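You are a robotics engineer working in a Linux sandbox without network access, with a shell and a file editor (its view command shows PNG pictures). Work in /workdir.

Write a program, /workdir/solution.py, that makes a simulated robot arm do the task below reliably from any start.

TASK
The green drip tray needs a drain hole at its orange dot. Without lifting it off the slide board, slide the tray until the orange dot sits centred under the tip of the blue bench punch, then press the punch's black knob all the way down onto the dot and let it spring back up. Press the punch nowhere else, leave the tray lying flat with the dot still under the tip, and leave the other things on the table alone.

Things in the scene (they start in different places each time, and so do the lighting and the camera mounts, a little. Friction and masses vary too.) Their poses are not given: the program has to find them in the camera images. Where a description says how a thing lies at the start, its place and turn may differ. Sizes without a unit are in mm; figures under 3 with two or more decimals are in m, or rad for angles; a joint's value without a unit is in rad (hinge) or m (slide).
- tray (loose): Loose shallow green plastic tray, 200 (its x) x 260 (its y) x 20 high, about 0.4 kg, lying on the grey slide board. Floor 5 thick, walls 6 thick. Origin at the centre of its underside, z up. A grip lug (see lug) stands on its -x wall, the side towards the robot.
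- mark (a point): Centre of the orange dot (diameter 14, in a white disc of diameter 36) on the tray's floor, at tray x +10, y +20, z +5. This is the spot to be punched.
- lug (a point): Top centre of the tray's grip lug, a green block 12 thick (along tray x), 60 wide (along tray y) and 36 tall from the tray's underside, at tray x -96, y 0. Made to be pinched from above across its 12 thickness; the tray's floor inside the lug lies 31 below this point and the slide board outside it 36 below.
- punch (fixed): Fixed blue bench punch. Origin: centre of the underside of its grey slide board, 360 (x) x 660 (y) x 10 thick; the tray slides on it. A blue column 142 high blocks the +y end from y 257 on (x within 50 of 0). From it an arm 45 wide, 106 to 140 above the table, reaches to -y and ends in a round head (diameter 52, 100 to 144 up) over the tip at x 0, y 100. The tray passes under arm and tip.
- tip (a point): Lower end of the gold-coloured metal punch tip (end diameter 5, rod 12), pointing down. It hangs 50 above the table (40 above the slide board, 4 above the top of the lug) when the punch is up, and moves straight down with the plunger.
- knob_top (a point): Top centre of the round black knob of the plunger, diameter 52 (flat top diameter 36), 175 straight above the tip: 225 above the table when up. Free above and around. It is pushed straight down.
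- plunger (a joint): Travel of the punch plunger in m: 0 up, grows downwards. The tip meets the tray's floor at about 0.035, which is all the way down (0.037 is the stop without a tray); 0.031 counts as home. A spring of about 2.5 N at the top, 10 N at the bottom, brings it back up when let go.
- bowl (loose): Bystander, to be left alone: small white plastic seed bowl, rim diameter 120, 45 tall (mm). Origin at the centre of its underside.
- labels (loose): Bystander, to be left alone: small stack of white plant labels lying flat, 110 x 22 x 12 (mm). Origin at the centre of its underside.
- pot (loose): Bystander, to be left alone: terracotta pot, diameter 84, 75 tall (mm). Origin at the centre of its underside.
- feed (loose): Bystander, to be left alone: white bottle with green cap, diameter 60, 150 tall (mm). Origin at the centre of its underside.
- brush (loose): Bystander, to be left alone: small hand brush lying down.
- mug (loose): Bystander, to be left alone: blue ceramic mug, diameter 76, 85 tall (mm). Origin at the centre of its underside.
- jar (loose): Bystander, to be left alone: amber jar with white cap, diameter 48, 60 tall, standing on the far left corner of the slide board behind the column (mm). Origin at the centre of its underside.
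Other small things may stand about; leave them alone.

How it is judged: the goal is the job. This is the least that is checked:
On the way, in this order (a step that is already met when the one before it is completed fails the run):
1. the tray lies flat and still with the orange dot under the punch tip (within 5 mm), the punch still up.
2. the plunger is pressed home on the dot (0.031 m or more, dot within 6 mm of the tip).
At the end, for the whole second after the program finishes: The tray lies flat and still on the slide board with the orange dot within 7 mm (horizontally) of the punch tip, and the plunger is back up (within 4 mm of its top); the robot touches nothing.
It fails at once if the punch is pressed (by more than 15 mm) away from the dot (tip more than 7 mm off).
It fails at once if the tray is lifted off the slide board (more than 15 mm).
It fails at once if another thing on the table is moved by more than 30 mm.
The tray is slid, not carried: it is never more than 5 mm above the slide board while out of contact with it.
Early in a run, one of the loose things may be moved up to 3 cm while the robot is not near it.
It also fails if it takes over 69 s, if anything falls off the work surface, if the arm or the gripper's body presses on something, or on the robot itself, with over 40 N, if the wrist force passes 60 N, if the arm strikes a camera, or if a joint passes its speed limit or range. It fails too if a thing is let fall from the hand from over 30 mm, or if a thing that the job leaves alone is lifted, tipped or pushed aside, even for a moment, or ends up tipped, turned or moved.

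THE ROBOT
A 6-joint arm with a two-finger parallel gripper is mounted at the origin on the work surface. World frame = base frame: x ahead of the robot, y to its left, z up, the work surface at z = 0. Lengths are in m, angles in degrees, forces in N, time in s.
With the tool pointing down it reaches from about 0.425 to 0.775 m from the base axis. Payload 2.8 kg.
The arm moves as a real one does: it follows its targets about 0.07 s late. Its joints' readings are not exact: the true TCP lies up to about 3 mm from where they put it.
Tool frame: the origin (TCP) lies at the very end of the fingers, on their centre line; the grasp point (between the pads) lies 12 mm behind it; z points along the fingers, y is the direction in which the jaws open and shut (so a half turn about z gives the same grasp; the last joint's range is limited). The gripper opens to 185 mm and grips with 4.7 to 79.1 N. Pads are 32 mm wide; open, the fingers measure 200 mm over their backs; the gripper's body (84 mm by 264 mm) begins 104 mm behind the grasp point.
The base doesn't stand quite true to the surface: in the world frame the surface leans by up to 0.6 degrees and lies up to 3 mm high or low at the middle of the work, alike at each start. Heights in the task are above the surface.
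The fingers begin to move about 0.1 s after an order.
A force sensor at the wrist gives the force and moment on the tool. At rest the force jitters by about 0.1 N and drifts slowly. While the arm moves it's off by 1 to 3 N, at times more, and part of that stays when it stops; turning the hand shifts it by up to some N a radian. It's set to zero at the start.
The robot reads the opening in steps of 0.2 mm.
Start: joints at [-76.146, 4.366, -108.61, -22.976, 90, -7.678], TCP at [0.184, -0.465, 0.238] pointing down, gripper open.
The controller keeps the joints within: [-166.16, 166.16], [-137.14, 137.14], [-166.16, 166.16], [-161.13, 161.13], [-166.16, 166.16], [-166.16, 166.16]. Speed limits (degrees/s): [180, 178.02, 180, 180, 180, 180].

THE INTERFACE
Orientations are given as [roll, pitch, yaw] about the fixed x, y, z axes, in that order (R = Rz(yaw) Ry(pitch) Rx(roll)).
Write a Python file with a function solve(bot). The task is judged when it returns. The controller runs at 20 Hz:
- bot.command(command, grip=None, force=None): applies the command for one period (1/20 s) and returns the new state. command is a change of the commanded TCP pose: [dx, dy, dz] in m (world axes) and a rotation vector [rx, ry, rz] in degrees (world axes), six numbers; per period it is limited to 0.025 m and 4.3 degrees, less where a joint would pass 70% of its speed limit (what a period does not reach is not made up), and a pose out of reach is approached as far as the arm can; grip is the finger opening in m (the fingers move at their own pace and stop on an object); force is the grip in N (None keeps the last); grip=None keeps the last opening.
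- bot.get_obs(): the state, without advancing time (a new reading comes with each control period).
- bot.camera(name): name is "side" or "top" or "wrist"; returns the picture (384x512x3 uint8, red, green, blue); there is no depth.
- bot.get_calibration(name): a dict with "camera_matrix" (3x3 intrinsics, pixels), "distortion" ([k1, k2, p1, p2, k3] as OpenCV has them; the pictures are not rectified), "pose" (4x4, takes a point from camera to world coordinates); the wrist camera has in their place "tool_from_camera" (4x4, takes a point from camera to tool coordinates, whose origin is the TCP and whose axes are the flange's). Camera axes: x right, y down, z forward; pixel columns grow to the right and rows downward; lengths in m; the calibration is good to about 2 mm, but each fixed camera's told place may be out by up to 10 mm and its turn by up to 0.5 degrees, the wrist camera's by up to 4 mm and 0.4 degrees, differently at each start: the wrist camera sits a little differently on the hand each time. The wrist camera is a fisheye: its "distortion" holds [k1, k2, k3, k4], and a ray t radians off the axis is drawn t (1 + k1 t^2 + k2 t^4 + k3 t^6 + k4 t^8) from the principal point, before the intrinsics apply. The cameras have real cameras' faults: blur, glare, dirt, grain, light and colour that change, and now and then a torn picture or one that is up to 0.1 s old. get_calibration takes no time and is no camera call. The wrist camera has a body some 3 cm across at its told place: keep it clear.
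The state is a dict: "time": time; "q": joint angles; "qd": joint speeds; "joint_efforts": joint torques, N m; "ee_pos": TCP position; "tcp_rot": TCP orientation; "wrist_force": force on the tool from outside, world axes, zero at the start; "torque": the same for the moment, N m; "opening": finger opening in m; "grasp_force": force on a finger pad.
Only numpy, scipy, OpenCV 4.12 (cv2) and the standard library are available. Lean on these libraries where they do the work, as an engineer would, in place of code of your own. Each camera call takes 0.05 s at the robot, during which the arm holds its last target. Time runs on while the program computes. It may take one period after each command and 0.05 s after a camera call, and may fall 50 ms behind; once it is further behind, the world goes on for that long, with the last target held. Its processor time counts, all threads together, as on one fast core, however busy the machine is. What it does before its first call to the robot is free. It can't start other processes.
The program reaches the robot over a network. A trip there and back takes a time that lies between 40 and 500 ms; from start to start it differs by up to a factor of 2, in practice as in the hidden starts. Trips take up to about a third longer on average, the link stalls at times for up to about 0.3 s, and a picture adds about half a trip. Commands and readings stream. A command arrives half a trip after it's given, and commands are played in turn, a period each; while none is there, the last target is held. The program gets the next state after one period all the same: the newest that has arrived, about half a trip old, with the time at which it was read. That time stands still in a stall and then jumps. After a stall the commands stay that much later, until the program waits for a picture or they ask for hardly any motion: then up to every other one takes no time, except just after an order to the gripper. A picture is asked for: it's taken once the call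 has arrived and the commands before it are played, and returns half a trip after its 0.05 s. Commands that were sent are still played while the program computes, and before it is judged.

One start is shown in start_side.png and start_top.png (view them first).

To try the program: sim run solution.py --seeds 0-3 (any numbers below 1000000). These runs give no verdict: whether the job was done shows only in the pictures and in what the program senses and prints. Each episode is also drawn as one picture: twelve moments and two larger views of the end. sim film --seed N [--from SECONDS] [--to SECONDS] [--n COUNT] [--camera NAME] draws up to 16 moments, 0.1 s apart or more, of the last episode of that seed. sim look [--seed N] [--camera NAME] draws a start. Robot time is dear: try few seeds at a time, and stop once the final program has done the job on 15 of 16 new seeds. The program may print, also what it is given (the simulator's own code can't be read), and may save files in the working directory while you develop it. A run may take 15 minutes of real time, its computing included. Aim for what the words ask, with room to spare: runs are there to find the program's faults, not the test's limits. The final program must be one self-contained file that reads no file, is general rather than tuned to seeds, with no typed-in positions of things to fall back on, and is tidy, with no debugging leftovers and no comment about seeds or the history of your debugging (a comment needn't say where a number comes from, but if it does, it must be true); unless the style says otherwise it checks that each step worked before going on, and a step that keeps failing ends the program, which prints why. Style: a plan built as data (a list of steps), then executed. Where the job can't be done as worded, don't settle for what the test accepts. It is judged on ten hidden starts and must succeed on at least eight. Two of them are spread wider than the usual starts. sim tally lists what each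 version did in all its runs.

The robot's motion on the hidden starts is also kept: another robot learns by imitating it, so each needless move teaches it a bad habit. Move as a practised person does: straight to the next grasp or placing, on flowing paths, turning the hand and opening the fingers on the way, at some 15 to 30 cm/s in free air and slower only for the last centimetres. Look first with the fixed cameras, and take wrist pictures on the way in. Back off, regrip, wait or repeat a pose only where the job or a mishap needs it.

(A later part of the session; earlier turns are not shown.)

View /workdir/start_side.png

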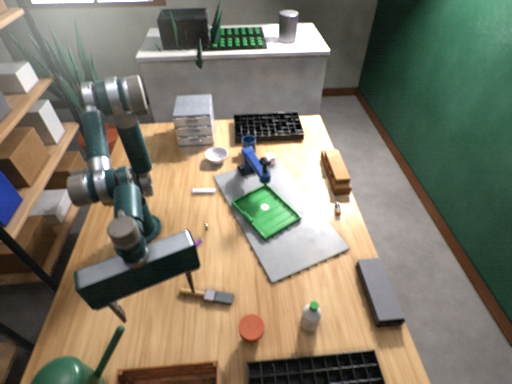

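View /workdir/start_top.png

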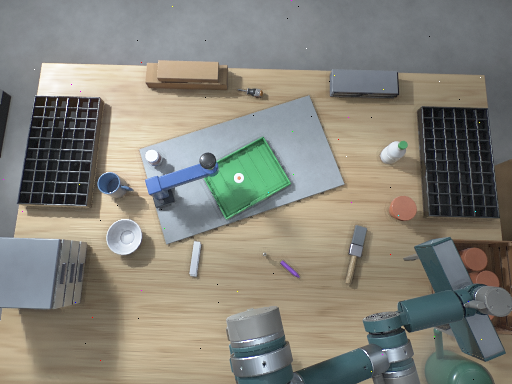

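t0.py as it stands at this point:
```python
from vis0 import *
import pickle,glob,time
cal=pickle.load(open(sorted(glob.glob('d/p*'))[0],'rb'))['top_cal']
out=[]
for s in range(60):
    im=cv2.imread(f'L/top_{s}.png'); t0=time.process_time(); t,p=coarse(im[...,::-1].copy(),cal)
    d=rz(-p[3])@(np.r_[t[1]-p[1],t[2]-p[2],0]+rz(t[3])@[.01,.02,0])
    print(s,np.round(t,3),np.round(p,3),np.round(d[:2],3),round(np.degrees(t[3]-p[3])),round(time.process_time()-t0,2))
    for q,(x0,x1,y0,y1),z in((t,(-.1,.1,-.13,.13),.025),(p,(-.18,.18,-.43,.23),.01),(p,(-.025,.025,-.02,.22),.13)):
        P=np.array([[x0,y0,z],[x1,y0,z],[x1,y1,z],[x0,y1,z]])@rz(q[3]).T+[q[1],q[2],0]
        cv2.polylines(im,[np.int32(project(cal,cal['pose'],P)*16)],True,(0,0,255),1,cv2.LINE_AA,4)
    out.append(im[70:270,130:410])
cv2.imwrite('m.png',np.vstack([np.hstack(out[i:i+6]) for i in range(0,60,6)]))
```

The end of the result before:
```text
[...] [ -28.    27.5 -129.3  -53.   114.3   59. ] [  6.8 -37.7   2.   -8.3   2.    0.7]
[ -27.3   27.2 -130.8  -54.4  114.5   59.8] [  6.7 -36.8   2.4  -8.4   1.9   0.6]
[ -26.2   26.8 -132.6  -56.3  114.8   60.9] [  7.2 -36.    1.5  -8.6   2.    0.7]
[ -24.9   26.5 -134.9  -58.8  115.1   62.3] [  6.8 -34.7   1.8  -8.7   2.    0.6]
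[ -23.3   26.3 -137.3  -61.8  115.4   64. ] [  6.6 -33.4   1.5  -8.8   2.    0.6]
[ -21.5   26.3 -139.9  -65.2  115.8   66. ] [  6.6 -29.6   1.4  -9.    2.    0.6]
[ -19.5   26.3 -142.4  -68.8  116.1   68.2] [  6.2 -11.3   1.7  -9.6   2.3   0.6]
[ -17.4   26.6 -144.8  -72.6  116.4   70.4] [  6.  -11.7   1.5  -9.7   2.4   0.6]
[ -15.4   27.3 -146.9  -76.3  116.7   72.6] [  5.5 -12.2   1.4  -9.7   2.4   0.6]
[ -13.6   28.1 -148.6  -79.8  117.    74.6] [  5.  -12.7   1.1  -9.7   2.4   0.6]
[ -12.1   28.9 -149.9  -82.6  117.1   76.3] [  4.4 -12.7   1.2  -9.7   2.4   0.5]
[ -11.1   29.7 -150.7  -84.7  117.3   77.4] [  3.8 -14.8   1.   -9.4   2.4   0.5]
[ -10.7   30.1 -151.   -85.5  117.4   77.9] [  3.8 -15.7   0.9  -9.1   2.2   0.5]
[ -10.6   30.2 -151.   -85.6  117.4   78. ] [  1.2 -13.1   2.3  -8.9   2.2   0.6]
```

```bash
cd /workdir; cat > solution.py <<'E'
"""Slide a drip tray until its dot is under a bench punch, then work the punch.

The tray is pinched by its lug with the hand leaning away from the punch, so that
the gripper's wide body clears the punch's head and knob.  The punch hides the dot
from above and the hand hides the tip from the wrist camera, so both are located
from what they are fixed to: outlines of the tray, the dot's disc and the slide
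board are fitted to each picture in one Kalman filter, which also estimates the
errors of the cameras' mounts.  Lengths are in m, angles in rad.
"""
from collections import namedtuple

import cv2
import numpy as np
from scipy.interpolate import BPoly
from scipy.linalg import block_diag
from scipy.optimize import approx_fprime
from scipy.spatial.transform import Rotation, Slerp

DEG = np.pi / 180
PERIOD = 0.05

# The tray, in its own frame.  A box is (x0, x1, y0, y1, z0, z1).
TRAY_BOX = (-0.100, 0.100, -0.130, 0.130, 0.0, 0.020)
DOT = np.array([0.010, 0.020, 0.005])
DISC_RADIUS = 0.018
LUG_X, LUG_THICKNESS, LUG_HALF_WIDTH = -0.096, 0.012, 0.030

# The punch, in a frame on the table straight under its tip.
BOARD_BOX = (-0.180, 0.180, -0.430, 0.230, 0.0, 0.010)
HEAD_RADIUS = 0.026
PUNCH_BOXES = [(-0.006, 0.006, -0.006, 0.006, 0.050, 0.100),      # tip
               (-0.026, 0.026, -0.026, 0.026, 0.100, 0.225),      # head and knob
               (-0.023, 0.023, 0.0, 0.210, 0.106, 0.142),         # arm
               (-0.050, 0.050, 0.157, 0.230, 0.010, 0.142)]       # column
KNOB_HEIGHT, STROKE, HOME_STROKE = 0.225, 0.035, 0.031

# The hand, in the tool frame, and the arm's links.
BODY_BOX = (-0.042, 0.042, -0.132, 0.132, -0.200, -0.116)
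PAD_HALF_WIDTH = 0.016
BODY_ROW = 234                  # the hand's body fills the wrist picture below this row
SHOULDER_HEIGHT, SIDE_OFFSET, WRIST_LINK, TOOL_LINK = 0.264, 0.067, 0.212, 0.280

# How the job is done.
PINCH_Y = -0.008                # pinch this far from the lug's middle, away from the punch
FLOOR_GAP = 0.008               # between the fingers' lowest corner and the tray's floor
HEAD_GAP = 0.012                # between the gripper's body and the punch's head
MIN_FOLD = 0.215                # least distance from the shoulder to the first wrist joint
HOVER = 0.110                   # look at the tray from this far back along the fingers
KNOB_HOVER = 0.022
JAW_GAP, GRIP_FORCE = 0.050, 18.0
SLIDE_LOAD, PRESS_FORCE, BUMP_FORCE = 4.0, 15.0, 12.0
STIFFNESS = 10e3                # N/m, of the arm against a hard stop
FREE_SPEED, NEAR_SPEED, TURN_SPEED = 0.28, 0.15, 50 * DEG
AIM_TOLERANCE, PRESS_TOLERANCE = 0.0018, 0.0035
TIME_LIMIT = 60.0


class StepFailed(Exception):
    """A step did not do what it was meant to."""


def require(condition, reason):
    if not condition:
        raise StepFailed(reason)


# ---------------------------------------------------------------- geometry

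def frame(position=(0, 0, 0), rotvec=(0, 0, 0)):
    pose = np.eye(4)
    pose[:3, :3] = cv2.Rodrigues(np.array(rotvec, float))[0]
    pose[:3, 3] = position
    return pose


def apply(pose, points):
    return np.asarray(points) @ pose[:3, :3].T + pose[:3, 3]


def rotation_between(start, end):
    return Rotation.from_matrix(end[:3, :3] @ start[:3, :3].T).as_rotvec()


def tcp_pose(state):
    return frame(state["ee_pos"], Rotation.from_euler("xyz", state["tcp_rot"], degrees=True).as_rotvec())


def hand_frame(position, lean=0.0):
    """Tool pose with the jaws along x, pointing down, its body leaning towards -y."""
    down = np.array([[0, -1, 0, 0], [-1, 0, 0, 0], [0, 0, -1, 0], [0, 0, 0, 1.0]])
    return frame(position, (lean, 0, 0)) @ down


def pinch_frame(lean):
    """Tool pose on the lug, in the tray's frame."""
    return hand_frame((LUG_X, PINCH_Y, DOT[2] + FLOOR_GAP + PAD_HALF_WIDTH * np.sin(lean)), lean)


def arm_fold(tool):
    """Distance from the shoulder to the first wrist joint: small when the arm is folded up."""
    wrist = apply(tool, (0, 0, -TOOL_LINK))
    heading = np.arctan2(wrist[1], wrist[0]) - np.arcsin(SIDE_OFFSET / np.hypot(*wrist[:2]))
    sideways = np.array([-np.sin(heading), np.cos(heading), 0])
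    link = np.cross(tool[:3, 2], sideways)
    joint = wrist - WRIST_LINK * link / np.linalg.norm(link) - SIDE_OFFSET * sideways
    return np.linalg.norm(joint - (0, 0, SHOULDER_HEIGHT))


# ---------------------------------------------------------------- vision

class Picture:
    """A camera picture as colour contrasts that do not depend on brightness."""

    def __init__(self, name, image, calibration, tool, opening):
        self.name, self.calibration, self.tool, self.opening = name, calibration, tool, opening
        self.on_wrist = name == "wrist"
        red, green, blue = cv2.split(image.astype(np.float32))
        total = red + green + blue + 30
        contrasts = {"green": 2 * green - red - blue, "grey": blue - red, "blue": blue - np.maximum(red, green)}
        self.blur = 2.5 if self.on_wrist else 0.9
        self.colour = {key: cv2.GaussianBlur(value / total, (0, 0), self.blur) for key, value in contrasts.items()}

    def project(self, points):
        """Pixels of points given in the camera's frame."""
        points = np.maximum(points, (-np.inf, -np.inf, 1e-3)).reshape(-1, 1, 3)
        model = cv2.fisheye if self.on_wrist else cv2
        return model.projectPoints(points, np.zeros(3), np.zeros(3), self.calibration["camera_matrix"],
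                                   self.calibration["distortion"])[0].reshape(-1, 2)


def search_table(picture, layers):
    """Best (x, y, yaw) and score of a set of coloured rectangles in the top picture.

    A layer is (colour map, box, width of the band compared on both sides of the outline).
    """
    cell, corner, shape = 0.008, np.array([0.15, -0.65]), (160, 110)
    to_pixels = picture.calibration["camera_matrix"] @ np.linalg.inv(picture.calibration["pose"])[:3]
    views = []
    for colour, box, band in layers:
        grid = np.array([[0, cell, corner[0]], [cell, 0, corner[1]], [0, 0, box[5]], [0, 0, 1]])
        view = cv2.warpPerspective(colour, to_pixels @ grid, shape, borderMode=cv2.BORDER_REPLICATE,
                                   flags=cv2.INTER_LINEAR | cv2.WARP_INVERSE_MAP)
        size = int((np.hypot(max(-box[0], box[1]), max(-box[2], box[3])) + band) / cell)
        views.append((view, box, band, *(np.mgrid[-size:size + 1, -size:size + 1] * cell)))
    found = []
    for yaw in np.arange(-80, 81, 4) * DEG:
        score = 0
        for view, box, band, x, y in views:
            u, v = np.cos(yaw) * x + np.sin(yaw) * y, np.cos(yaw) * y - np.sin(yaw) * x
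            outside = np.max([box[0] - u, u - box[1], box[2] - v, v - box[3]], axis=0)
            inner, outer = (-band < outside) & (outside <= 0), (0 < outside) & (outside < band)
            score = score + cv2.filter2D(view, -1, np.float32(inner / inner.sum() - outer / outer.sum()))
        place = corner + cell * np.array(np.unravel_index(score.argmax(), score.shape))
        found.append((np.array([*place, yaw]), score.max()))
    return max(found, key=lambda candidate: candidate[1])


# Points along an edge and its direction there, with the colour on the left seen from above.
Edge = namedtuple("Edge", "thing colour points tangents")


def box_edges(thing, colour, box, eye, spacing):
    """The four edges that outline a flat box seen from eye."""
    x0, x1, y0, y1, z0, z1 = box
    corners = np.array([(x0, y0, z1), (x1, y0, z1), (x1, y1, z1), (x0, y1, z1)])
    for start, end in zip(corners, np.roll(corners, -1, axis=0)):
        length = np.linalg.norm(end - start)
        tangent = (end - start) / length
        points = start + np.arange(0.015, length - 0.015, spacing)[:, None] * tangent
        if np.cross(tangent, eye - start)[2] < 0:
            points[:, 2] = z0
        if thing == "tray" and tangent[1] < 0:
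            points = points[np.abs(points[:, 1]) > LUG_HALF_WIDTH + 0.01]
        yield Edge(thing, colour, points, np.tile(tangent, (len(points), 1)))


def disc_edge():
    angle = np.linspace(0, 2 * np.pi, 24, endpoint=False)
    cos, sin, zero = np.cos(angle), np.sin(angle), np.zeros_like(angle)
    return Edge("tray", "green", DOT + DISC_RADIUS * np.c_[cos, sin, zero], np.c_[sin, -cos, zero])


class Scene:
    """Kalman filter over the places of the punch and the tray, the table and the camera mounts."""

    PART = {"punch": slice(0, 3), "tray": slice(3, 6),        # x, y, yaw
            "table": slice(6, 9),                             # height, lean about x and y
            "top": slice(9, 15), "wrist": slice(15, 21),      # shift and turn of the camera
            "arm": slice(21, 27)}                             # error of the tool's pose in one picture
    ARM_SIGMA = np.repeat([0.0008, 0.08 * DEG], 3)
    PLACE_SIGMA = [0.012, 0.012, 3 * DEG]
    SIGMA = np.r_[PLACE_SIGMA, PLACE_SIGMA, 0.002, 0.35 * DEG, 0.35 * DEG,
                  np.repeat([0.006, 0.3 * DEG, 0.002, 0.25 * DEG], 3), ARM_SIGMA]
    WORK_CENTRE = np.array([0.6, 0.0, 0.0])

    def __init__(self, picture):
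        colour = picture.colour
        tray, tray_score = search_table(picture, [(np.clip(colour["green"] / 0.12, 0, 1), TRAY_BOX, 0.03)])
        punch, punch_score = search_table(picture, [
            (np.clip(colour["blue"] / 0.06, 0, 1), (-0.025, 0.025, -0.02, 0.22, 0.0, 0.13), 0.025),
            (np.clip(colour["grey"] / 0.15, -1, 0), BOARD_BOX, 0.03)])
        require(tray_score > 0.3, "no tray in the top picture")
        require(punch_score > 0.45, "no punch in the top picture")
        self.mean = np.r_[punch, tray, np.zeros(len(self.SIGMA) - 6)]
        self.covariance = np.diag(self.SIGMA ** 2)

    def place(self, thing):
        return self.mean[self.PART[thing]].copy()

    def pose(self, thing, place=None, mean=None):
        mean = self.mean if mean is None else mean
        x, y, yaw = mean[self.PART[thing]] if place is None else place
        height, *lean = mean[self.PART["table"]]
        table = frame(self.WORK_CENTRE + (0, 0, height), (*lean, 0))
        return table @ frame((x, y, BOARD_BOX[5] if thing == "tray" else 0) - self.WORK_CENTRE, (0, 0, yaw))

    def miss(self):
        """Horizontal distance from the dot to the tip."""
        return np.hypot(*apply(np.linalg.inv(self.pose("punch")) @ self.pose("tray"), DOT)[:2])

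    def tray_moved(self, shift, turn, to=None):
        """The tray has gone to a place (or stayed), give or take a shift and a turn."""
        part = self.PART["tray"]
        if to is not None:
            self.mean[part] = to
        self.covariance[part, part] += np.diag(np.square([shift, shift, turn]))

    def world_to_camera(self, picture, mean):
        error, arm = mean[self.PART[picture.name]], mean[self.PART["arm"]]
        if picture.on_wrist:
            told = picture.tool @ frame(arm[:3], arm[3:]) @ picture.calibration["tool_from_camera"]
        else:
            told = picture.calibration["pose"]
        return np.linalg.inv(told @ frame(error[:3], error[3:]))

    def clear_pixels(self, picture, mean):
        """1 where neither the punch nor the hand is in the way, else 0."""
        view = self.world_to_camera(picture, mean)
        clear = np.ones_like(picture.colour["green"])
        boxes = [(self.pose("punch", mean=mean), box) for box in PUNCH_BOXES]
        for side in (-1, 1):
            pad = side * picture.opening / 2
            boxes.append((picture.tool, (-PAD_HALF_WIDTH, PAD_HALF_WIDTH, pad, pad + side * 0.012, BODY_BOX[5], 0)))
        if picture.on_wrist:
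            clear[BODY_ROW:] = 0
        else:
            boxes.append((picture.tool, BODY_BOX))
        for pose, box in boxes:
            corners = np.array(np.meshgrid(box[0:2], box[2:4], box[4:6])).reshape(3, -1).T
            hull = cv2.convexHull(np.int32(np.rint(picture.project(apply(view @ pose, corners)))))
            cv2.fillConvexPoly(clear, hull, 0)
        return cv2.erode(clear, np.ones((2 * round(1.5 * picture.blur) + 3,) * 2))

    def edge_pixels(self, picture, edges, mean, step=0.0):
        view = self.world_to_camera(picture, mean)
        poses = {thing: view @ self.pose(thing, mean=mean) for thing in ("punch", "tray")}
        return picture.project(np.vstack([apply(poses[e.thing], e.points + step * e.tangents) for e in edges]))

    def find_edges(self, picture, edges, mean, reach):
        """Look across each edge point for its change of colour, up to reach pixels away.

        Returns the normals, the offsets along them, which points are in view and which were found.
        """
        pixels = self.edge_pixels(picture, edges, mean)
        along = self.edge_pixels(picture, edges, mean, 1e-3) - pixels
        normals = np.c_[-along[:, 1], along[:, 0]] / np.linalg.norm(along, axis=1, keepdims=True)
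        steps = np.arange(-np.ceil(reach.max()) - 2, np.ceil(reach.max()) + 3)
        grid = np.float32(pixels[:, None] + steps[:, None] * normals[:, None])
        colours = np.concatenate([[e.colour] * len(e.points) for e in edges])
        green, grey, clear = (cv2.remap(image, grid, None, cv2.INTER_LINEAR) for image in
                              (picture.colour["green"], picture.colour["grey"], self.clear_pixels(picture, mean)))
        is_green = (colours == "green")[:, None]
        fall = -np.gradient(np.where(is_green, green, grey), axis=1) * picture.blur
        clear = (clear > 0.99) & (is_green | (green < 0.15))
        rows = np.arange(len(pixels))
        best = np.argmax(np.where(clear & (np.abs(steps) <= reach[:, None]), fall, -1), axis=1).clip(1, len(steps) - 2)
        before, peak, after = (fall[rows, best + k] for k in (-1, 0, 1))
        offsets = steps[best] + 0.5 * (after - before) / np.maximum(2 * peak - before - after, 1e-9)
        centre, focal = picture.calibration["camera_matrix"][:2, 2], np.diag(picture.calibration["camera_matrix"])[:2]
        in_field = np.linalg.norm((pixels - centre) / focal, axis=1) < 1.1
        found = in_field & clear[rows, best] & (peak >= np.maximum(before, after))
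        found &= peak > np.where(is_green[:, 0], 0.015, 0.006)
        return normals, offsets, in_field & clear[:, len(steps) // 2], found

    def update(self, picture):
        """Fit the outlines to a picture; the filter is left as it was if they do not fit."""
        arm = self.PART["arm"]
        self.mean[arm] = self.covariance[arm] = self.covariance[:, arm] = 0
        self.covariance[arm, arm] = np.diag(self.ARM_SIGMA ** 2)
        camera = np.linalg.inv(self.world_to_camera(picture, self.mean))[:3, 3]
        edges = [disc_edge()]
        for thing, colour, box, spacing in (("tray", "green", TRAY_BOX, 0.006), ("punch", "grey", BOARD_BOX, 0.01)):
            edges += box_edges(thing, colour, box, apply(np.linalg.inv(self.pose(thing)), camera), spacing)
        # Shade and blur shift a whole edge a little, so each edge gets a bias of its own.
        edge_of = np.repeat(np.eye(len(edges)), [len(e.points) for e in edges], axis=0)
        noise, bias = (1.0, 0.8) if picture.on_wrist else (0.4, 0.25)
        prior = block_diag(np.linalg.inv(self.covariance), np.eye(len(edges)) / bias ** 2)
        size, mean = len(self.mean), self.mean
        for narrowing in (1.0, 0.5, 0.2, 0.0):
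            slopes = approx_fprime(mean, lambda m: self.edge_pixels(picture, edges, m).ravel(), 1e-6)
            slopes = slopes.reshape(-1, 2, size)
            spread = np.sqrt(np.sum(slopes @ self.covariance * slopes, axis=2).max(axis=1))
            reach = 2 + picture.blur + narrowing * np.minimum(2.5 * spread, 35)
            normals, offsets, in_view, found = self.find_edges(picture, edges, mean, reach)
            jacobian = np.c_[np.einsum("pi,pij->pj", normals, slopes), edge_of]
            measured = np.where(found, offsets, 0) + jacobian[:, :size] @ (mean - self.mean)
            change = np.r_[mean - self.mean, np.zeros(len(edges))]
            for scale in np.geomspace(max(narrowing * reach.mean(), 2 * noise), 2 * noise, 8):
                weights = found / (1 + ((measured - jacobian @ change) / scale) ** 2) ** 2 / noise ** 2
                information = prior + jacobian.T * weights @ jacobian
                change = np.linalg.solve(information, jacobian.T * weights @ measured)
            mean = self.mean + change[:size]
        fitting = found & (np.abs(measured - jacobian[:, :size] @ change[:size]) < 3 * noise)
        for thing in ("tray", "punch"):
            own = edge_of @ [e.thing == thing for e in edges] > 0
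            require((fitting & own).sum() >= max(20, 0.4 * (in_view & own).sum()),
                    f"the outline of the {thing} does not fit the {picture.name} picture")
        self.mean, self.covariance = mean, np.linalg.inv(information)[:size, :size]


# ---------------------------------------------------------------- motion

def progress(duration, ramp=0.55):
    """Shares of a move done after each period: smooth ramps with a steady speed between them.

    duration is the time that the move would take at the steady speed.
    """
    ramp = min(ramp, 0.15 + 0.55 * np.sqrt(duration))
    count = int(np.ceil((max(duration, ramp) + ramp) / PERIOD))
    times = (np.arange(count) + 0.5) * PERIOD
    speed = np.sin(np.pi / 2 * np.minimum(np.minimum(times, times[::-1]) / ramp, 1)) ** 2
    return np.cumsum(speed) / speed.sum()


def curve(start, via, end, speed, turning=(0.0, 1.0)):
    """Poses along a Bezier curve, with the hand's turn made in the given part of the way."""
    points = BPoly(np.array([start[:3, 3], *via, end[:3, 3]])[:, None], [0, 1])(np.linspace(0, 1, 100))
    length = np.r_[0, np.cumsum(np.linalg.norm(np.diff(points, axis=0), axis=1))]
    turn_time = 1.5 * np.linalg.norm(rotation_between(start, end)) / TURN_SPEED / np.ptp(turning)
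    shares = progress(max(length[-1] / speed, turn_time))
    turned = np.clip((shares - turning[0]) / np.ptp(turning), 0, 1)
    turns = Slerp([0, 1], Rotation.from_matrix([start[:3, :3], end[:3, :3]]))(turned ** 2 * (3 - 2 * turned))
    positions = np.transpose([np.interp(shares * length[-1], length, axis) for axis in points.T])
    return [frame(position, rotvec) for position, rotvec in zip(positions, turns.as_rotvec())]


class Arm:
    """The robot, with the pose it has been told to take and the newest state read from it."""

    def __init__(self, bot):
        self.bot = bot
        self.state = bot.get_obs()
        self.target = tcp_pose(self.state)
        self.picture_times = []

    @property
    def force(self):
        return np.asarray(self.state["wrist_force"])

    @property
    def delay(self):
        """Rough time from a command to the reading of its effect, judged by how long pictures take."""
        return float(np.clip(np.median(self.picture_times) + PERIOD, 0.2, 0.9))

    def go(self, pose, grip=None):
        change = np.r_[pose[:3, 3] - self.target[:3, 3], rotation_between(self.target, pose) / DEG]
        self.state = self.bot.command(change, grip=grip, force=GRIP_FORCE)
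        self.target = pose

    def hold(self, duration, grip=None):
        for _ in range(round(duration / PERIOD)):
            self.go(self.target, grip)

    def wait_for(self, condition, grip=None, patience=1.5):
        for _ in range(round(patience / PERIOD)):
            if condition(self.state):
                return True
            self.go(self.target, grip)
        return False

    def picture(self, name):
        asked = self.state["time"]
        image = self.bot.camera(name)
        self.state = self.bot.get_obs()
        self.picture_times.append(self.state["time"] - asked)
        tool = tcp_pose(self.state)
        if np.linalg.norm(tool[:3, 3] - self.target[:3, 3]) > 0.006 and np.abs(self.state["qd"]).max() < 0.5:
            self.target = tool      # the controller drops what it cannot reach
        return Picture(name, image, self.bot.get_calibration(name), tool, self.state["opening"])


# ---------------------------------------------------------------- the job

class Job:
    """The steps of the job.  Each one raises StepFailed unless it has worked."""

    SETTLE = 0.15               # the arm lags, and a picture may be a little old

    def __init__(self, bot):
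        self.arm = Arm(bot)
        self.scene = None
        self.free_force = None  # wrist force with nothing touching the hand
        self.seat = 0.0         # how far the hand has been lowered to keep the tray on the board
        self.knob_top = None    # height reading at which the fingers met the knob

    def look(self, *cameras):
        """Update the scene from the cameras; look again if none of the pictures fits."""
        failure = None
        for _ in range(3):
            fitted = 0
            for name in cameras:
                try:
                    self.scene.update(self.arm.picture(name))
                    fitted += 1
                except StepFailed as error:
                    failure = error
            if fitted:
                return
            cameras = ("wrist", "top")
        raise failure

    def tray_path(self, goal_yaw):
        """The tray's place as a function of the share of a slide that takes the dot straight to the tip."""
        place, tip = self.scene.place("tray"), self.scene.place("punch")[:2]
        dot = place[:2] + apply(frame(rotvec=(0, 0, place[2])), DOT)[:2]

        def at(share):
            yaw = place[2] + share * (goal_yaw - place[2])
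            return np.r_[dot + share * (tip - dot) - apply(frame(rotvec=(0, 0, yaw)), DOT)[:2], yaw]
        return at

    def choose_grip(self):
        """The least lean of the hand that clears the punch, and the yaw at which to leave the tray."""
        scene = self.scene
        yaw = scene.place("tray")[2]
        square = scene.place("punch")[2]
        # Within these turns the tray's corners stay on the board and clear of the column.
        yaws = np.arange(np.clip(yaw, square - 20 * DEG, square + 30 * DEG), square + 30.1 * DEG, 2 * DEG)
        for lean in np.arange(25, 46, 2.5) * DEG:
            pinch = pinch_frame(lean)
            goal_yaw = next((y for y in yaws if arm_fold(scene.pose("tray", self.tray_path(y)(1)) @ pinch) > MIN_FOLD),
                            yaws[-1])
            path = self.tray_path(goal_yaw)
            heads = np.array([(np.linalg.inv(scene.pose("tray", path(share))) @ scene.pose("punch"))[:2, 3]
                              for share in np.linspace(0, 1, 11)])
            body_corner = apply(pinch, (BODY_BOX[0], BODY_BOX[2], BODY_BOX[5]))[:2]
            if np.hypot(*np.maximum(heads - body_corner, 0).T).min() >= HEAD_RADIUS + HEAD_GAP:
                return lean, goal_yaw
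        raise StepFailed("the lug lies too far past the punch for the hand to reach it")

    def survey(self):
        picture = self.arm.picture("top")
        self.scene = Scene(picture)
        self.scene.update(picture)

    def approach(self):
        arm = self.arm
        if arm.state["grasp_force"] > 1:
            self.release()
        lean, _ = self.choose_grip()
        hover = self.scene.pose("tray") @ pinch_frame(lean) @ frame((0, 0, -HOVER))
        drop = max(arm.target[2, 3] - hover[2, 3], 0)
        for pose in curve(arm.target, [apply(hover, (0, 0, -drop))], hover, FREE_SPEED, turning=(0, 0.85)):
            arm.go(pose, JAW_GAP)
        arm.hold(self.SETTLE)
        self.scene.tray_moved(0.02, 4 * DEG)
        self.look("wrist")

    def pinch(self):
        arm = self.arm
        lean, self.goal_yaw = self.choose_grip()
        pinch = self.scene.pose("tray") @ pinch_frame(lean)
        self.free_force, self.seat = arm.force, 0.0
        for pose in curve(arm.target, [apply(pinch, (0, 0, -0.7 * HOVER))], pinch, NEAR_SPEED, turning=(0, 0.7)):
            arm.go(pose)
            require(np.linalg.norm(arm.force - self.free_force) < BUMP_FORCE, "the fingers struck something")
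        arm.hold(0.45, grip=0.0)
        self.scene.tray_moved(0.004, 1.5 * DEG)
        self.look("wrist")
        require(arm.wait_for(lambda state: state["grasp_force"] > GRIP_FORCE / 2)
                and abs(arm.state["opening"] - LUG_THICKNESS) < 0.003, "the lug is not between the fingers")

    def slide(self):
        arm, scene = self.arm, self.scene
        require(arm.state["opening"] > LUG_THICKNESS / 2, "the lug has slipped out of the fingers")
        path = self.tray_path(self.goal_yaw)
        grip = np.linalg.inv(scene.pose("tray")) @ frame((0, 0, self.seat)) @ arm.target
        distance, turn = scene.miss(), abs(path(1)[2] - path(0)[2])
        for share in progress(max(distance / NEAR_SPEED, 2 * turn / TURN_SPEED)):
            # Bear down lightly, so that the board carries the tray whatever its lean.
            load = arm.force[2] - self.free_force[2]
            self.seat += (SLIDE_LOAD - load) / STIFFNESS * PERIOD / (1.5 * arm.delay)
            self.seat = np.clip(self.seat, -0.002, 0.004)
            arm.go(frame((0, 0, -self.seat)) @ scene.pose("tray", path(share)) @ grip)
            if np.hypot(*(arm.force - self.free_force)[:2]) > 2 * BUMP_FORCE:
                scene.tray_moved(0.02, 3 * DEG, to=path(share))
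                self.look("top", "wrist")
                raise StepFailed("the tray is caught on something")
        arm.hold(self.SETTLE)
        scene.tray_moved(0.001 + 0.01 * distance, 0.5 * DEG, to=path(1))
        self.look("top", "wrist")
        require(scene.miss() < AIM_TOLERANCE, f"the dot is {scene.miss() * 1e3:.1f} mm from the tip")

    def release(self):
        self.arm.hold(0.2, grip=JAW_GAP)
        require(self.arm.wait_for(lambda state: state["opening"] > LUG_THICKNESS + 0.002), "the fingers do not open")

    def over_knob(self):
        """Tool pose above the knob, turned as the tray is."""
        turn = self.scene.place("tray")[2] - self.scene.place("punch")[2]
        return self.scene.pose("punch") @ frame(rotvec=(0, 0, turn)) @ hand_frame((0, 0, KNOB_HEIGHT + KNOB_HOVER))

    def reach_knob(self):
        arm = self.arm
        start, end = arm.target, self.over_knob()
        via = [apply(start, (0, 0, -0.15)), (*start[:2, 3], end[2, 3] + 0.025)]
        for pose in curve(start, via, end, FREE_SPEED, turning=(0.25, 1)):
            arm.go(pose, 0.0 if pose[2, 3] > start[2, 3] + 0.06 else None)
        arm.hold(self.SETTLE)
        self.scene.tray_moved(0.0015, 0.5 * DEG)
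        self.look("wrist")
        if self.scene.miss() > PRESS_TOLERANCE:
            self.look("top", "wrist")
        miss = self.scene.miss()
        require(miss < PRESS_TOLERANCE, f"the dot was left {miss * 1e3:.1f} mm from the tip")

    def press(self):
        """Push the knob briskly through most of its stroke, then gently until the tip bears on the tray."""
        arm = self.arm
        start, over = arm.target, self.over_knob()
        self.free_force, self.knob_top = arm.force, None
        aside = apply(np.linalg.inv(over), start[:3, 3])
        creep = 0.0012 / arm.delay      # limits the force that builds up before it can be read
        brisk_end, depth, speed = KNOB_HOVER + STROKE - 0.007, aside[2], 0.0
        while True:
            before = arm.state
            speed = np.clip(np.sqrt(0.25 * max(brisk_end - depth, 0)), creep, min(speed + 0.015, 0.05))
            depth += speed * PERIOD
            arm.go(over @ frame((*(aside[:2] * np.clip(1 - (depth - aside[2]) / 0.012, 0, 1)), depth)))
            if depth > brisk_end:
                arm.wait_for(lambda state: state["time"] > before["time"])
            load, height = arm.force[2] - self.free_force[2], arm.state["ee_pos"][2]
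            if load < 1.7:
                self.knob_top = None
            elif self.knob_top is None:
                self.knob_top = (height + before["ee_pos"][2]) / 2
                felt_end = over[2, 3] - self.knob_top + STROKE - 0.002
                brisk_end = min(felt_end, KNOB_HOVER + STROKE)
            if load > PRESS_FORCE or depth > KNOB_HOVER + STROKE + 0.012:
                break
        stroke = 0.0 if self.knob_top is None else self.knob_top - height
        if load <= PRESS_FORCE or stroke < HOME_STROKE:
            self.rise()
            raise StepFailed(f"the press ended at {stroke * 1e3:.0f} mm with {load:.0f} N")
        print(f"pressed {stroke * 1e3:.1f} mm with {load:.0f} N")

    def rise(self):
        """Lift the hand off the knob; returns the heights and the loads read on the way."""
        arm, readings = self.arm, []
        for pose in curve(arm.target, [], self.over_knob(), 0.09):
            arm.go(pose)
            readings.append((arm.state["ee_pos"][2], arm.force[2] - self.free_force[2]))
        for _ in range(round(max(self.SETTLE, arm.delay - 0.3) / PERIOD)):
            arm.go(arm.target)
            readings.append((arm.state["ee_pos"][2], arm.force[2] - self.free_force[2]))
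        return readings

    def let_up(self):
        followed = max((height for height, load in self.rise() if load > 1.0), default=0.0)
        self.look("wrist")
        require(followed > self.knob_top - 0.010, "the knob did not follow the fingers back up")
        require(self.scene.miss() < 0.005, "the dot is no longer under the tip")
        print(f"done: the dot is {self.scene.miss() * 1e3:.1f} mm from the tip")


# After a failure the plan goes on from the step named by retry, until the step has failed `tries` times.
Step = namedtuple("Step", "name action retry tries")
PLAN = [
    Step("survey", Job.survey, retry="survey", tries=4),
    Step("approach", Job.approach, retry="survey", tries=3),
    Step("pinch", Job.pinch, retry="approach", tries=3),
    Step("slide", Job.slide, retry="slide", tries=5),
    Step("release", Job.release, retry="release", tries=2),
    Step("reach knob", Job.reach_knob, retry="approach", tries=3),
    Step("press", Job.press, retry="press", tries=2),
    Step("let up", Job.let_up, retry=None, tries=1),
]


def solve(bot):
    job = Job(bot)
    names = [step.name for step in PLAN]
    failures = dict.fromkeys(names, 0)
    index = 0
    while index < len(PLAN):
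        step = PLAN[index]
        try:
            step.action(job)
            index += 1
        except StepFailed as reason:
            failures[step.name] += 1
            print(f"{step.name}: {reason}")
            if failures[step.name] >= step.tries or job.arm.state["time"] > TIME_LIMIT:
                print(f"stopped: {step.name} did not work")
                return
            index = names.index(step.retry)
E
cat > dv.py <<'E'
import numpy as np,cv2,pickle,time
import solution as S
np.set_printoptions(precision=2,suppress=True,linewidth=200)
def edges_of(sc,pic):
    cam=np.linalg.inv(sc.world_to_camera(pic,sc.mean))[:3,3]; E=[S.disc_edge()]
    for t,c,b,s in (("tray","green",S.TRAY_BOX,.006),("punch","grey",S.BOARD_BOX,.01)): E+=S.box_edges(t,c,b,S.apply(np.linalg.inv(sc.pose(t)),cam),s)
    return E
def resid(sc,pic):
    E=edges_of(sc,pic); n=sum(len(e.points) for e in E); N,o,v,f=sc.find_edges(pic,E,sc.mean,np.full(n,2+pic.blur)); k=np.repeat(np.arange(len(E)),[len(e.points) for e in E])
    return np.array([np.median(o[f&(k==i)]) if (f&(k==i)).sum()>4 else np.nan for i in range(len(E))]),[round((f&(np.abs(o)<1.2*(2.5 if pic.on_wrist else 1))&m).sum()/max(1,(v&m).sum()),2).item() for m in (k<5,k>=5)]
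def draw(sc,pic,img,z=2):
    E=edges_of(sc,pic); px=sc.edge_pixels(pic,E,sc.mean); N,o,v,f=sc.find_edges(pic,E,sc.mean,np.full(len(px),2+pic.blur))
    im=cv2.resize((img[...,::-1]*(.7+.3*sc.clear_pixels(pic,sc.mean))[...,None]).astype(np.uint8),None,fx=z,fy=z,interpolation=cv2.INTER_CUBIC)
    pt=lambda p:tuple(np.int32((p+.5)*z))
    for p,n,oo,ff in zip(px,N,o,f):
        cv2.circle(im,pt(p),1,(0,0,255),-1)
        if ff: cv2.circle(im,pt(p+n*oo),0,(0,255,255),-1)
    for p in pic.project(S.apply(sc.world_to_camera(pic,sc.mean)@sc.pose('punch'),[(0,0,.05),(0,0,.1),(0,0,.225)])): cv2.circle(im,pt(p),2,(255,0,255),-1)
    return im
def rel(sc): return S.apply(np.linalg.inv(sc.pose("punch"))@sc.pose("tray"),S.DOT)[:2]*1e3
E
cat > t1.py <<'E'
from dv import *
import glob
D=pickle.load(open(sorted(glob.glob('d/p*'))[0],'rb'));cal=D['top_cal'];tool=S.tcp_pose(D['obs'])
S.Scene.SIGMA[9:15]*=4
R=[]
for s in range(60):
    im=cv2.imread(f'L/top_{s}.png')[...,::-1].copy(); t0=time.process_time(); pic=S.Picture('top',im,cal,tool,.185); sc=S.Scene(pic); t1=time.process_time()
    try: sc.update(pic)
    except S.StepFailed as e: print(s,e)
    t2=time.process_time(); r,fr=resid(sc,pic); R.append(r); print(s,r,fr,round(t1-t0,2),round(t2-t1,2),np.degrees(sc.choose if 0 else sc.mean[[2,5]]))
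print(np.nanmean(R,0),np.nanstd(R,0))
S.Scene.SIGMA[9:15]/=4
D=pickle.load(open('d/ex.pkl','rb')); out=[]
for i in (0,3,4,6,5,9,10):
    p=D['pics'][i]; pic=S.Picture(p['name'],p['img'],p['cal'],S.tcp_pose(p['obs']),p['obs']['opening'])
    if i==0: sc=S.Scene(pic)
    if i==3: sc.tray_moved(.02,.07)
    if i==4: sc.tray_moved(.004,.03)
    if i==6: sc.tray_moved(.003,.01,sc.place('tray')+[-.065,.165,0]); print('pred',rel(sc))
    if i>8: sc.tray_moved(.0015,.01)
    sc.update(pic); print(i,p['name'],rel(sc),*resid(sc,pic),sc.mean[[0,1,6]]*1e3,np.degrees(sc.mean[7:9]),sc.mean[15:18]*1e3); out.append(draw(sc,pic,p['img'])[:560,130:830])
cv2.imwrite('m.png',np.vstack([np.hstack(out[:3]),np.hstack([out[3],out[4],out[6]])]))
E
python3 t1.py
```

View /workdir/m.png

```text
0 [-0.    0.09 -0.26  0.31 -0.27  0.06 -0.08  0.07 -0.06] [0.95, 1.0] 0.16 0.03 [12.56  1.2 ]
1 [-0.02  0.01 -0.12  0.1  -0.44  0.07 -0.04  0.07 -0.05] [1.0, 1.0] 0.15 0.03 [19.96 17.52]
2 [-0.14  0.17 -0.13 -0.07 -0.23  0.03 -0.03  0.04 -0.06] [0.99, 1.0] 0.15 0.03 [-34.81 -52.43]
3 [-0.06  0.2  -0.22  0.02 -0.3   0.02 -0.02  0.02 -0.03] [1.0, 1.0] 0.15 0.03 [-12.67 -20.7 ]
4 [-0.01  0.3  -0.34  0.07 -0.56  0.06 -0.04  0.06 -0.04] [1.0, 1.0] 0.15 0.03 [15.23 16.11]
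5 [-0.07  0.06 -0.19  0.13 -0.25  0.02  0.    0.    0.01] [1.0, 1.0] 0.15 0.03 [10.05  0.4 ]
6 [-0.05  0.02 -0.08  0.08 -0.32  0.02  0.01  0.   -0.02] [1.0, 1.0] 0.16 0.03 [  0.9  -27.21]
7 [ 0.06  0.1  -0.3   0.04 -0.31  0.1  -0.06  0.1  -0.07] [1.0, 1.0] 0.15 0.03 [-12.68 -11.73]
8 [-0.04  0.05 -0.31 -0.24 -0.36  0.13 -0.02  0.16 -0.03] [1.0, 1.0] 0.15 0.03 [ 7.91 30.38]
9 [-0.18  0.08 -0.14  0.09 -0.18  0.04 -0.14  0.1  -0.14] [0.98, 1.0] 0.15 0.03 [19.91 23.25]
10 [-0.11  0.16 -0.16  0.03 -0.34 -0.01 -0.   -0.02 -0.01] [1.0, 1.0] 0.15 0.03 [-20.06 -29.48]
11 [-0.04  0.2   0.04  0.26 -0.3  -0.01 -0.16 -0.02 -0.12] [1.0, 0.83] 0.15 0.03 [ 5.88 12.34]
12 [-0.15  0.18 -0.45 -0.19 -0.46  0.09  0.03  0.1   0.02] [1.0, 1.0] 0.16 0.03 [ 6.4  -8.59]
13 [-0.01  0.08 -0.11  0.22 -0.23 -0.02 -0.02 -0.01 -0.01] [1.0, 1.0] 0.15 0.03 [  3.32 -17.55]
14 [-0.05  0.14 -0.08  0.14 -0.28 -0.02  0.04 -0.04  0.03] [1.0, 1.0] 0.15 0.03 [18.95 12.48]
15 [-0.09  0.05 -0.35 -0.1  -0.4   0.1   0.02  0.1   0.01] [1.0, 1.0] 0.16 0.03 [-9.7 -6.4]
16 [-0.09 -0.01 -0.2  -0.03 -0.45  0.05  0.05  0.04  0.03] [1.0, 1.0] 0.15 0.03 [14.2  27.69]
17 [-0.07  0.08 -0.2   0.03 -0.38  0.05  0.03  0.06  0.02] [1.0, 1.0] 0.15 0.03 [ 0.16 -4.79]
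18 [-0.28  0.19 -0.27  0.03 -0.33  0.02 -0.03  0.05 -0.02] [1.0, 0.99] 0.15 0.03 [ 3.58 20.86]
19 [-0.03  0.14 -0.19  0.09 -0.34  0.05 -0.06  0.05 -0.05] [1.0, 1.0] 0.15 0.03 [ -5.71 -12.06]
20 [-0.06  0.1  -0.22 -0.01 -0.36  0.05  0.    0.04  0.01] [1.0, 1.0] 0.15 0.03 [-23.68 -12.29]
21 [-0.03  0.14 -0.27  0.04 -0.4   0.11 -0.04  0.08 -0.06] [1.0, 1.0] 0.16 0.03 [-3.09 -7.79]
22 [-0.08  0.09 -0.2   0.06 -0.2   0.05 -0.06  0.05 -0.06] [1.0, 1.0] 0.16 0.03 [-3.9  -6.89]
23 [-0.04  0.06 -0.12  0.07 -0.29  0.01 -0.    0.    0.  ] [1.0, 1.0] 0.16 0.03 [-17.65 -27.67]
24 [-0.04  0.17 -0.21  0.02 -0.35  0.08 -0.06  0.07 -0.05] [1.0, 1.0] 0.16 0.03 [5.02 1.6 ]
25 [-0.05 -0.14 -0.17 -0.26 -0.35  0.1   0.04  0.16  0.03] [1.0, 1.0] 0.16 0.03 [ 6.62 17.07]
26 [-0.06  0.07 -0.24 -0.11 -0.25  0.06  0.02  0.07 -0.01] [1.0, 1.0] 0.15 0.03 [-0.2  -0.17]
27 [-0.05  0.15 -0.13 -0.01 -0.29  0.05 -0.05  0.02 -0.06] [0.99, 1.0] 0.15 0.03 [-10.81 -18.11]
28 [-0.02  0.06 -0.25 -0.07 -0.26  0.05 -0.04  0.08 -0.02] [1.0, 1.0] 0.15 0.03 [12.66 23.61]
29 [-0.1   0.06 -0.37 -0.12 -0.33  0.13  0.01  0.13 -0.  ] [1.01, 1.0] 0.15 0.03 [24.26 14.32]
30 [-0.06  0.02 -0.39 -0.3  -0.49  0.15  0.01  0.2   0.02] [0.99, 1.0] 0.15 0.03 [ -5.04 -16.81]
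31 [-0.1   0.22 -0.26 -0.07 -0.41  0.04 -0.05  0.03 -0.05] [1.0, 1.0] 0.15 0.03 [28.12 25.03]
32 [-0.05  0.07 -0.19  0.12 -0.33  0.03  0.01  0.01  0.02] [0.99, 1.0] 0.15 0.03 [-11.55 -10.37]
33 [-0.08  0.18 -0.19  0.1  -0.3   0.02 -0.02  0.05 -0.02] [1.0, 1.0] 0.15 0.03 [6.82 4.83]
34 [-0.07  0.06 -0.22 -0.05 -0.29  0.03 -0.02  0.05 -0.02] [1.0, 1.0] 0.15 0.03 [-10.62 -11.6 ]
35 [-0.06 -0.03 -0.08 -0.27 -0.23  0.11 -0.02  0.11  0.01] [0.99, 0.99] 0.15 0.03 [ 2.68 24.78]
36 [-0.03  0.   -0.08 -0.11 -0.26  0.06 -0.01  0.07  0.  ] [1.0, 1.0] 0.15 0.03 [ 7.99 32.94]
37 [-0.13 -0.01 -0.26 -0.23 -0.32  0.18 -0.09  0.17 -0.06] [1.0, 1.0] 0.15 0.03 [31.92 36.53]
38 [-0.09  0.1  -0.08  0.05 -0.3   0.01  0.01  0.02  0.  ] [1.0, 1.0] 0.15 0.03 [-3.95  3.25]
39 [ 0.01  0.19 -0.03 -0.09 -0.4   0.07 -0.08  0.07 -0.08] [1.0, 1.0] 0.15 0.03 [ 0.44 12.7 ]
40 [  nan -0.11 -0.36 -0.14 -0.34  0.1   0.03  0.1   0.03] [1.0, 1.0] 0.15 0.03 [-21.5  -35.88]
41 [-0.02  0.12 -0.21  0.07 -0.63  0.12 -0.01  0.13 -0.01] [1.0, 0.98] 0.15 0.03 [ 8.84 14.18]
42 [-0.02 -0.03 -0.17 -0.06 -0.45  0.1   0.03  0.09  0.02] [1.0, 1.0] 0.15 0.03 [30.39 32.88]
43 [-0.1   0.05 -0.25  0.01 -0.25  0.07 -0.    0.11 -0.01] [1.0, 1.0] 0.15 0.03 [-14.79 -17.75]
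44 [ 0.01  0.09 -0.14  0.04 -0.54  0.08 -0.04  0.1  -0.04] [0.99, 1.0] 0.15 0.03 [ 5.47 -0.69]
45 [-0.13  0.17 -0.15  0.02 -0.2   0.   -0.03  0.03 -0.03] [1.0, 1.0] 0.15 0.03 [  1.72 -21.79]
46 [-0.12 -0.06 -0.26 -0.23 -0.4   0.13  0.03  0.11  0.05] [0.99, 0.98] 0.15 0.03 [-8.67 -5.46]
47 [-0.01  0.1  -0.18  0.03 -0.2   0.04 -0.02  0.06 -0.02] [1.0, 1.0] 0.15 0.03 [-3.43  4.06]
48 [-0.02  0.12 -0.13  0.1  -0.27  0.01 -0.   -0.01  0.  ] [1.0, 1.0] 0.15 0.03 [ -9.57 -19.99]
49 [-0.07  0.21 -0.35 -0.06 -0.4   0.11 -0.05  0.1  -0.05] [1.0, 1.0] 0.15 0.03 [2.25 5.95]
50 [-0.06  0.13 -0.16 -0.02 -0.37  0.11 -0.07  0.12 -0.06] [1.0, 1.0] 0.15 0.03 [  9.02 -16.75]
51 [-0.09  0.07 -0.26 -0.22 -0.28  0.12 -0.05  0.12 -0.05] [1.0, 1.0] 0.15 0.03 [15.51 18.88]
52 [-0.03 -0.06 -0.15 -0.15 -0.25  0.09  0.01  0.1  -0.  ] [1.0, 1.0] 0.15 0.03 [-11.61 -51.39]
53 [-0.06  0.09 -0.23 -0.11 -0.23  0.08  0.04  0.03  0.03] [1.0, 1.0] 0.15 0.03 [14.4   1.23]
54 [-0.13  0.1  -0.31 -0.25 -0.28  0.1  -0.05  0.14 -0.03] [1.0, 1.0] 0.15 0.03 [17.81  5.19]
55 [-0.04  0.06 -0.15 -0.05 -0.36  0.03  0.05  0.01  0.04] [1.0, 1.0] 0.15 0.03 [15.48  9.47]
56 [-0.27  0.13 -0.12 -0.14 -0.09  0.12 -0.25  0.09 -0.21] [1.0, 0.98] 0.15 0.03 [10.48 31.49]
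57 [-0.05  0.04 -0.24 -0.05 -0.48  0.1   0.    0.11  0.01] [1.0, 1.0] 0.15 0.03 [-4.12 -9.09]
58 [ 0.06  0.03 -0.31 -0.03 -0.43  0.11 -0.09  0.12 -0.09] [1.0, 1.0] 0.15 0.03 [  0.2  -26.27]
59 [ 0.    0.1  -0.11  0.23 -0.63  0.1  -0.07  0.07 -0.06] [1.0, 1.0] 0.15 0.03 [ 3.79 19.55]
[-0.06  0.09 -0.2  -0.02 -0.34  0.07 -0.03  0.07 -0.02] [0.06 0.08 0.09 0.13 0.1  0.04 0.05 0.05 0.05]
0 top [  25.21 -172.51] [-0.    0.1  -0.26  0.31 -0.28  0.07 -0.08  0.06 -0.07] [0.95, 1.0] [502.6  150.83   0.05] [-0.1   0.01] [0. 0. 0.]
3 wrist [  24.82 -167.65] [-1.25 -0.07 -1.53 -0.53  0.82  0.06  0.05   nan  0.23] [0.99, 1.0] [498.27 147.24   0.03] [-0.3   0.07] [-0.48  0.18  0.18]
4 wrist [  30.22 -171.32] [-2.49  0.5  -2.81   nan  0.42   nan -0.54   nan  0.03] [0.9, 1.0] [497.93 147.37   0.27] [-0.42  0.22] [-0.47 -0.08  0.33]
pred [3.15 3.94]
6 top [4.51 0.12] [  nan   nan -0.14 -0.12 -0.17  0.04 -0.06  0.1  -0.04] [1.0, 0.99] [497.7  148.35   0.28] [-0.45  0.28] [-0.54 -0.13  0.34]
5 wrist [4.25 0.41] [-1.99 -0.06 -3.2    nan  1.35   nan -0.18   nan  0.5 ] [0.69, 1.0] [496.69 149.54   0.45] [-0.45  0.38] [-0.58 -0.39  0.42]
9 wrist [3.75 0.22] [  nan -0.12 -0.51   nan -0.09 -0.09  0.65   nan -0.58] [1.04, 1.0] [496.4  149.44   0.22] [-0.44  0.36] [-0.63 -0.35  0.26]
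10 wrist [3.68 0.09] [  nan -0.06 -0.36 -0.25 -0.33 -0.25  0.35   nan -0.75] [1.0, 1.0] [496.07 148.96  -0.17] [-0.43  0.34] [-0.68 -0.53 -0.04]
```

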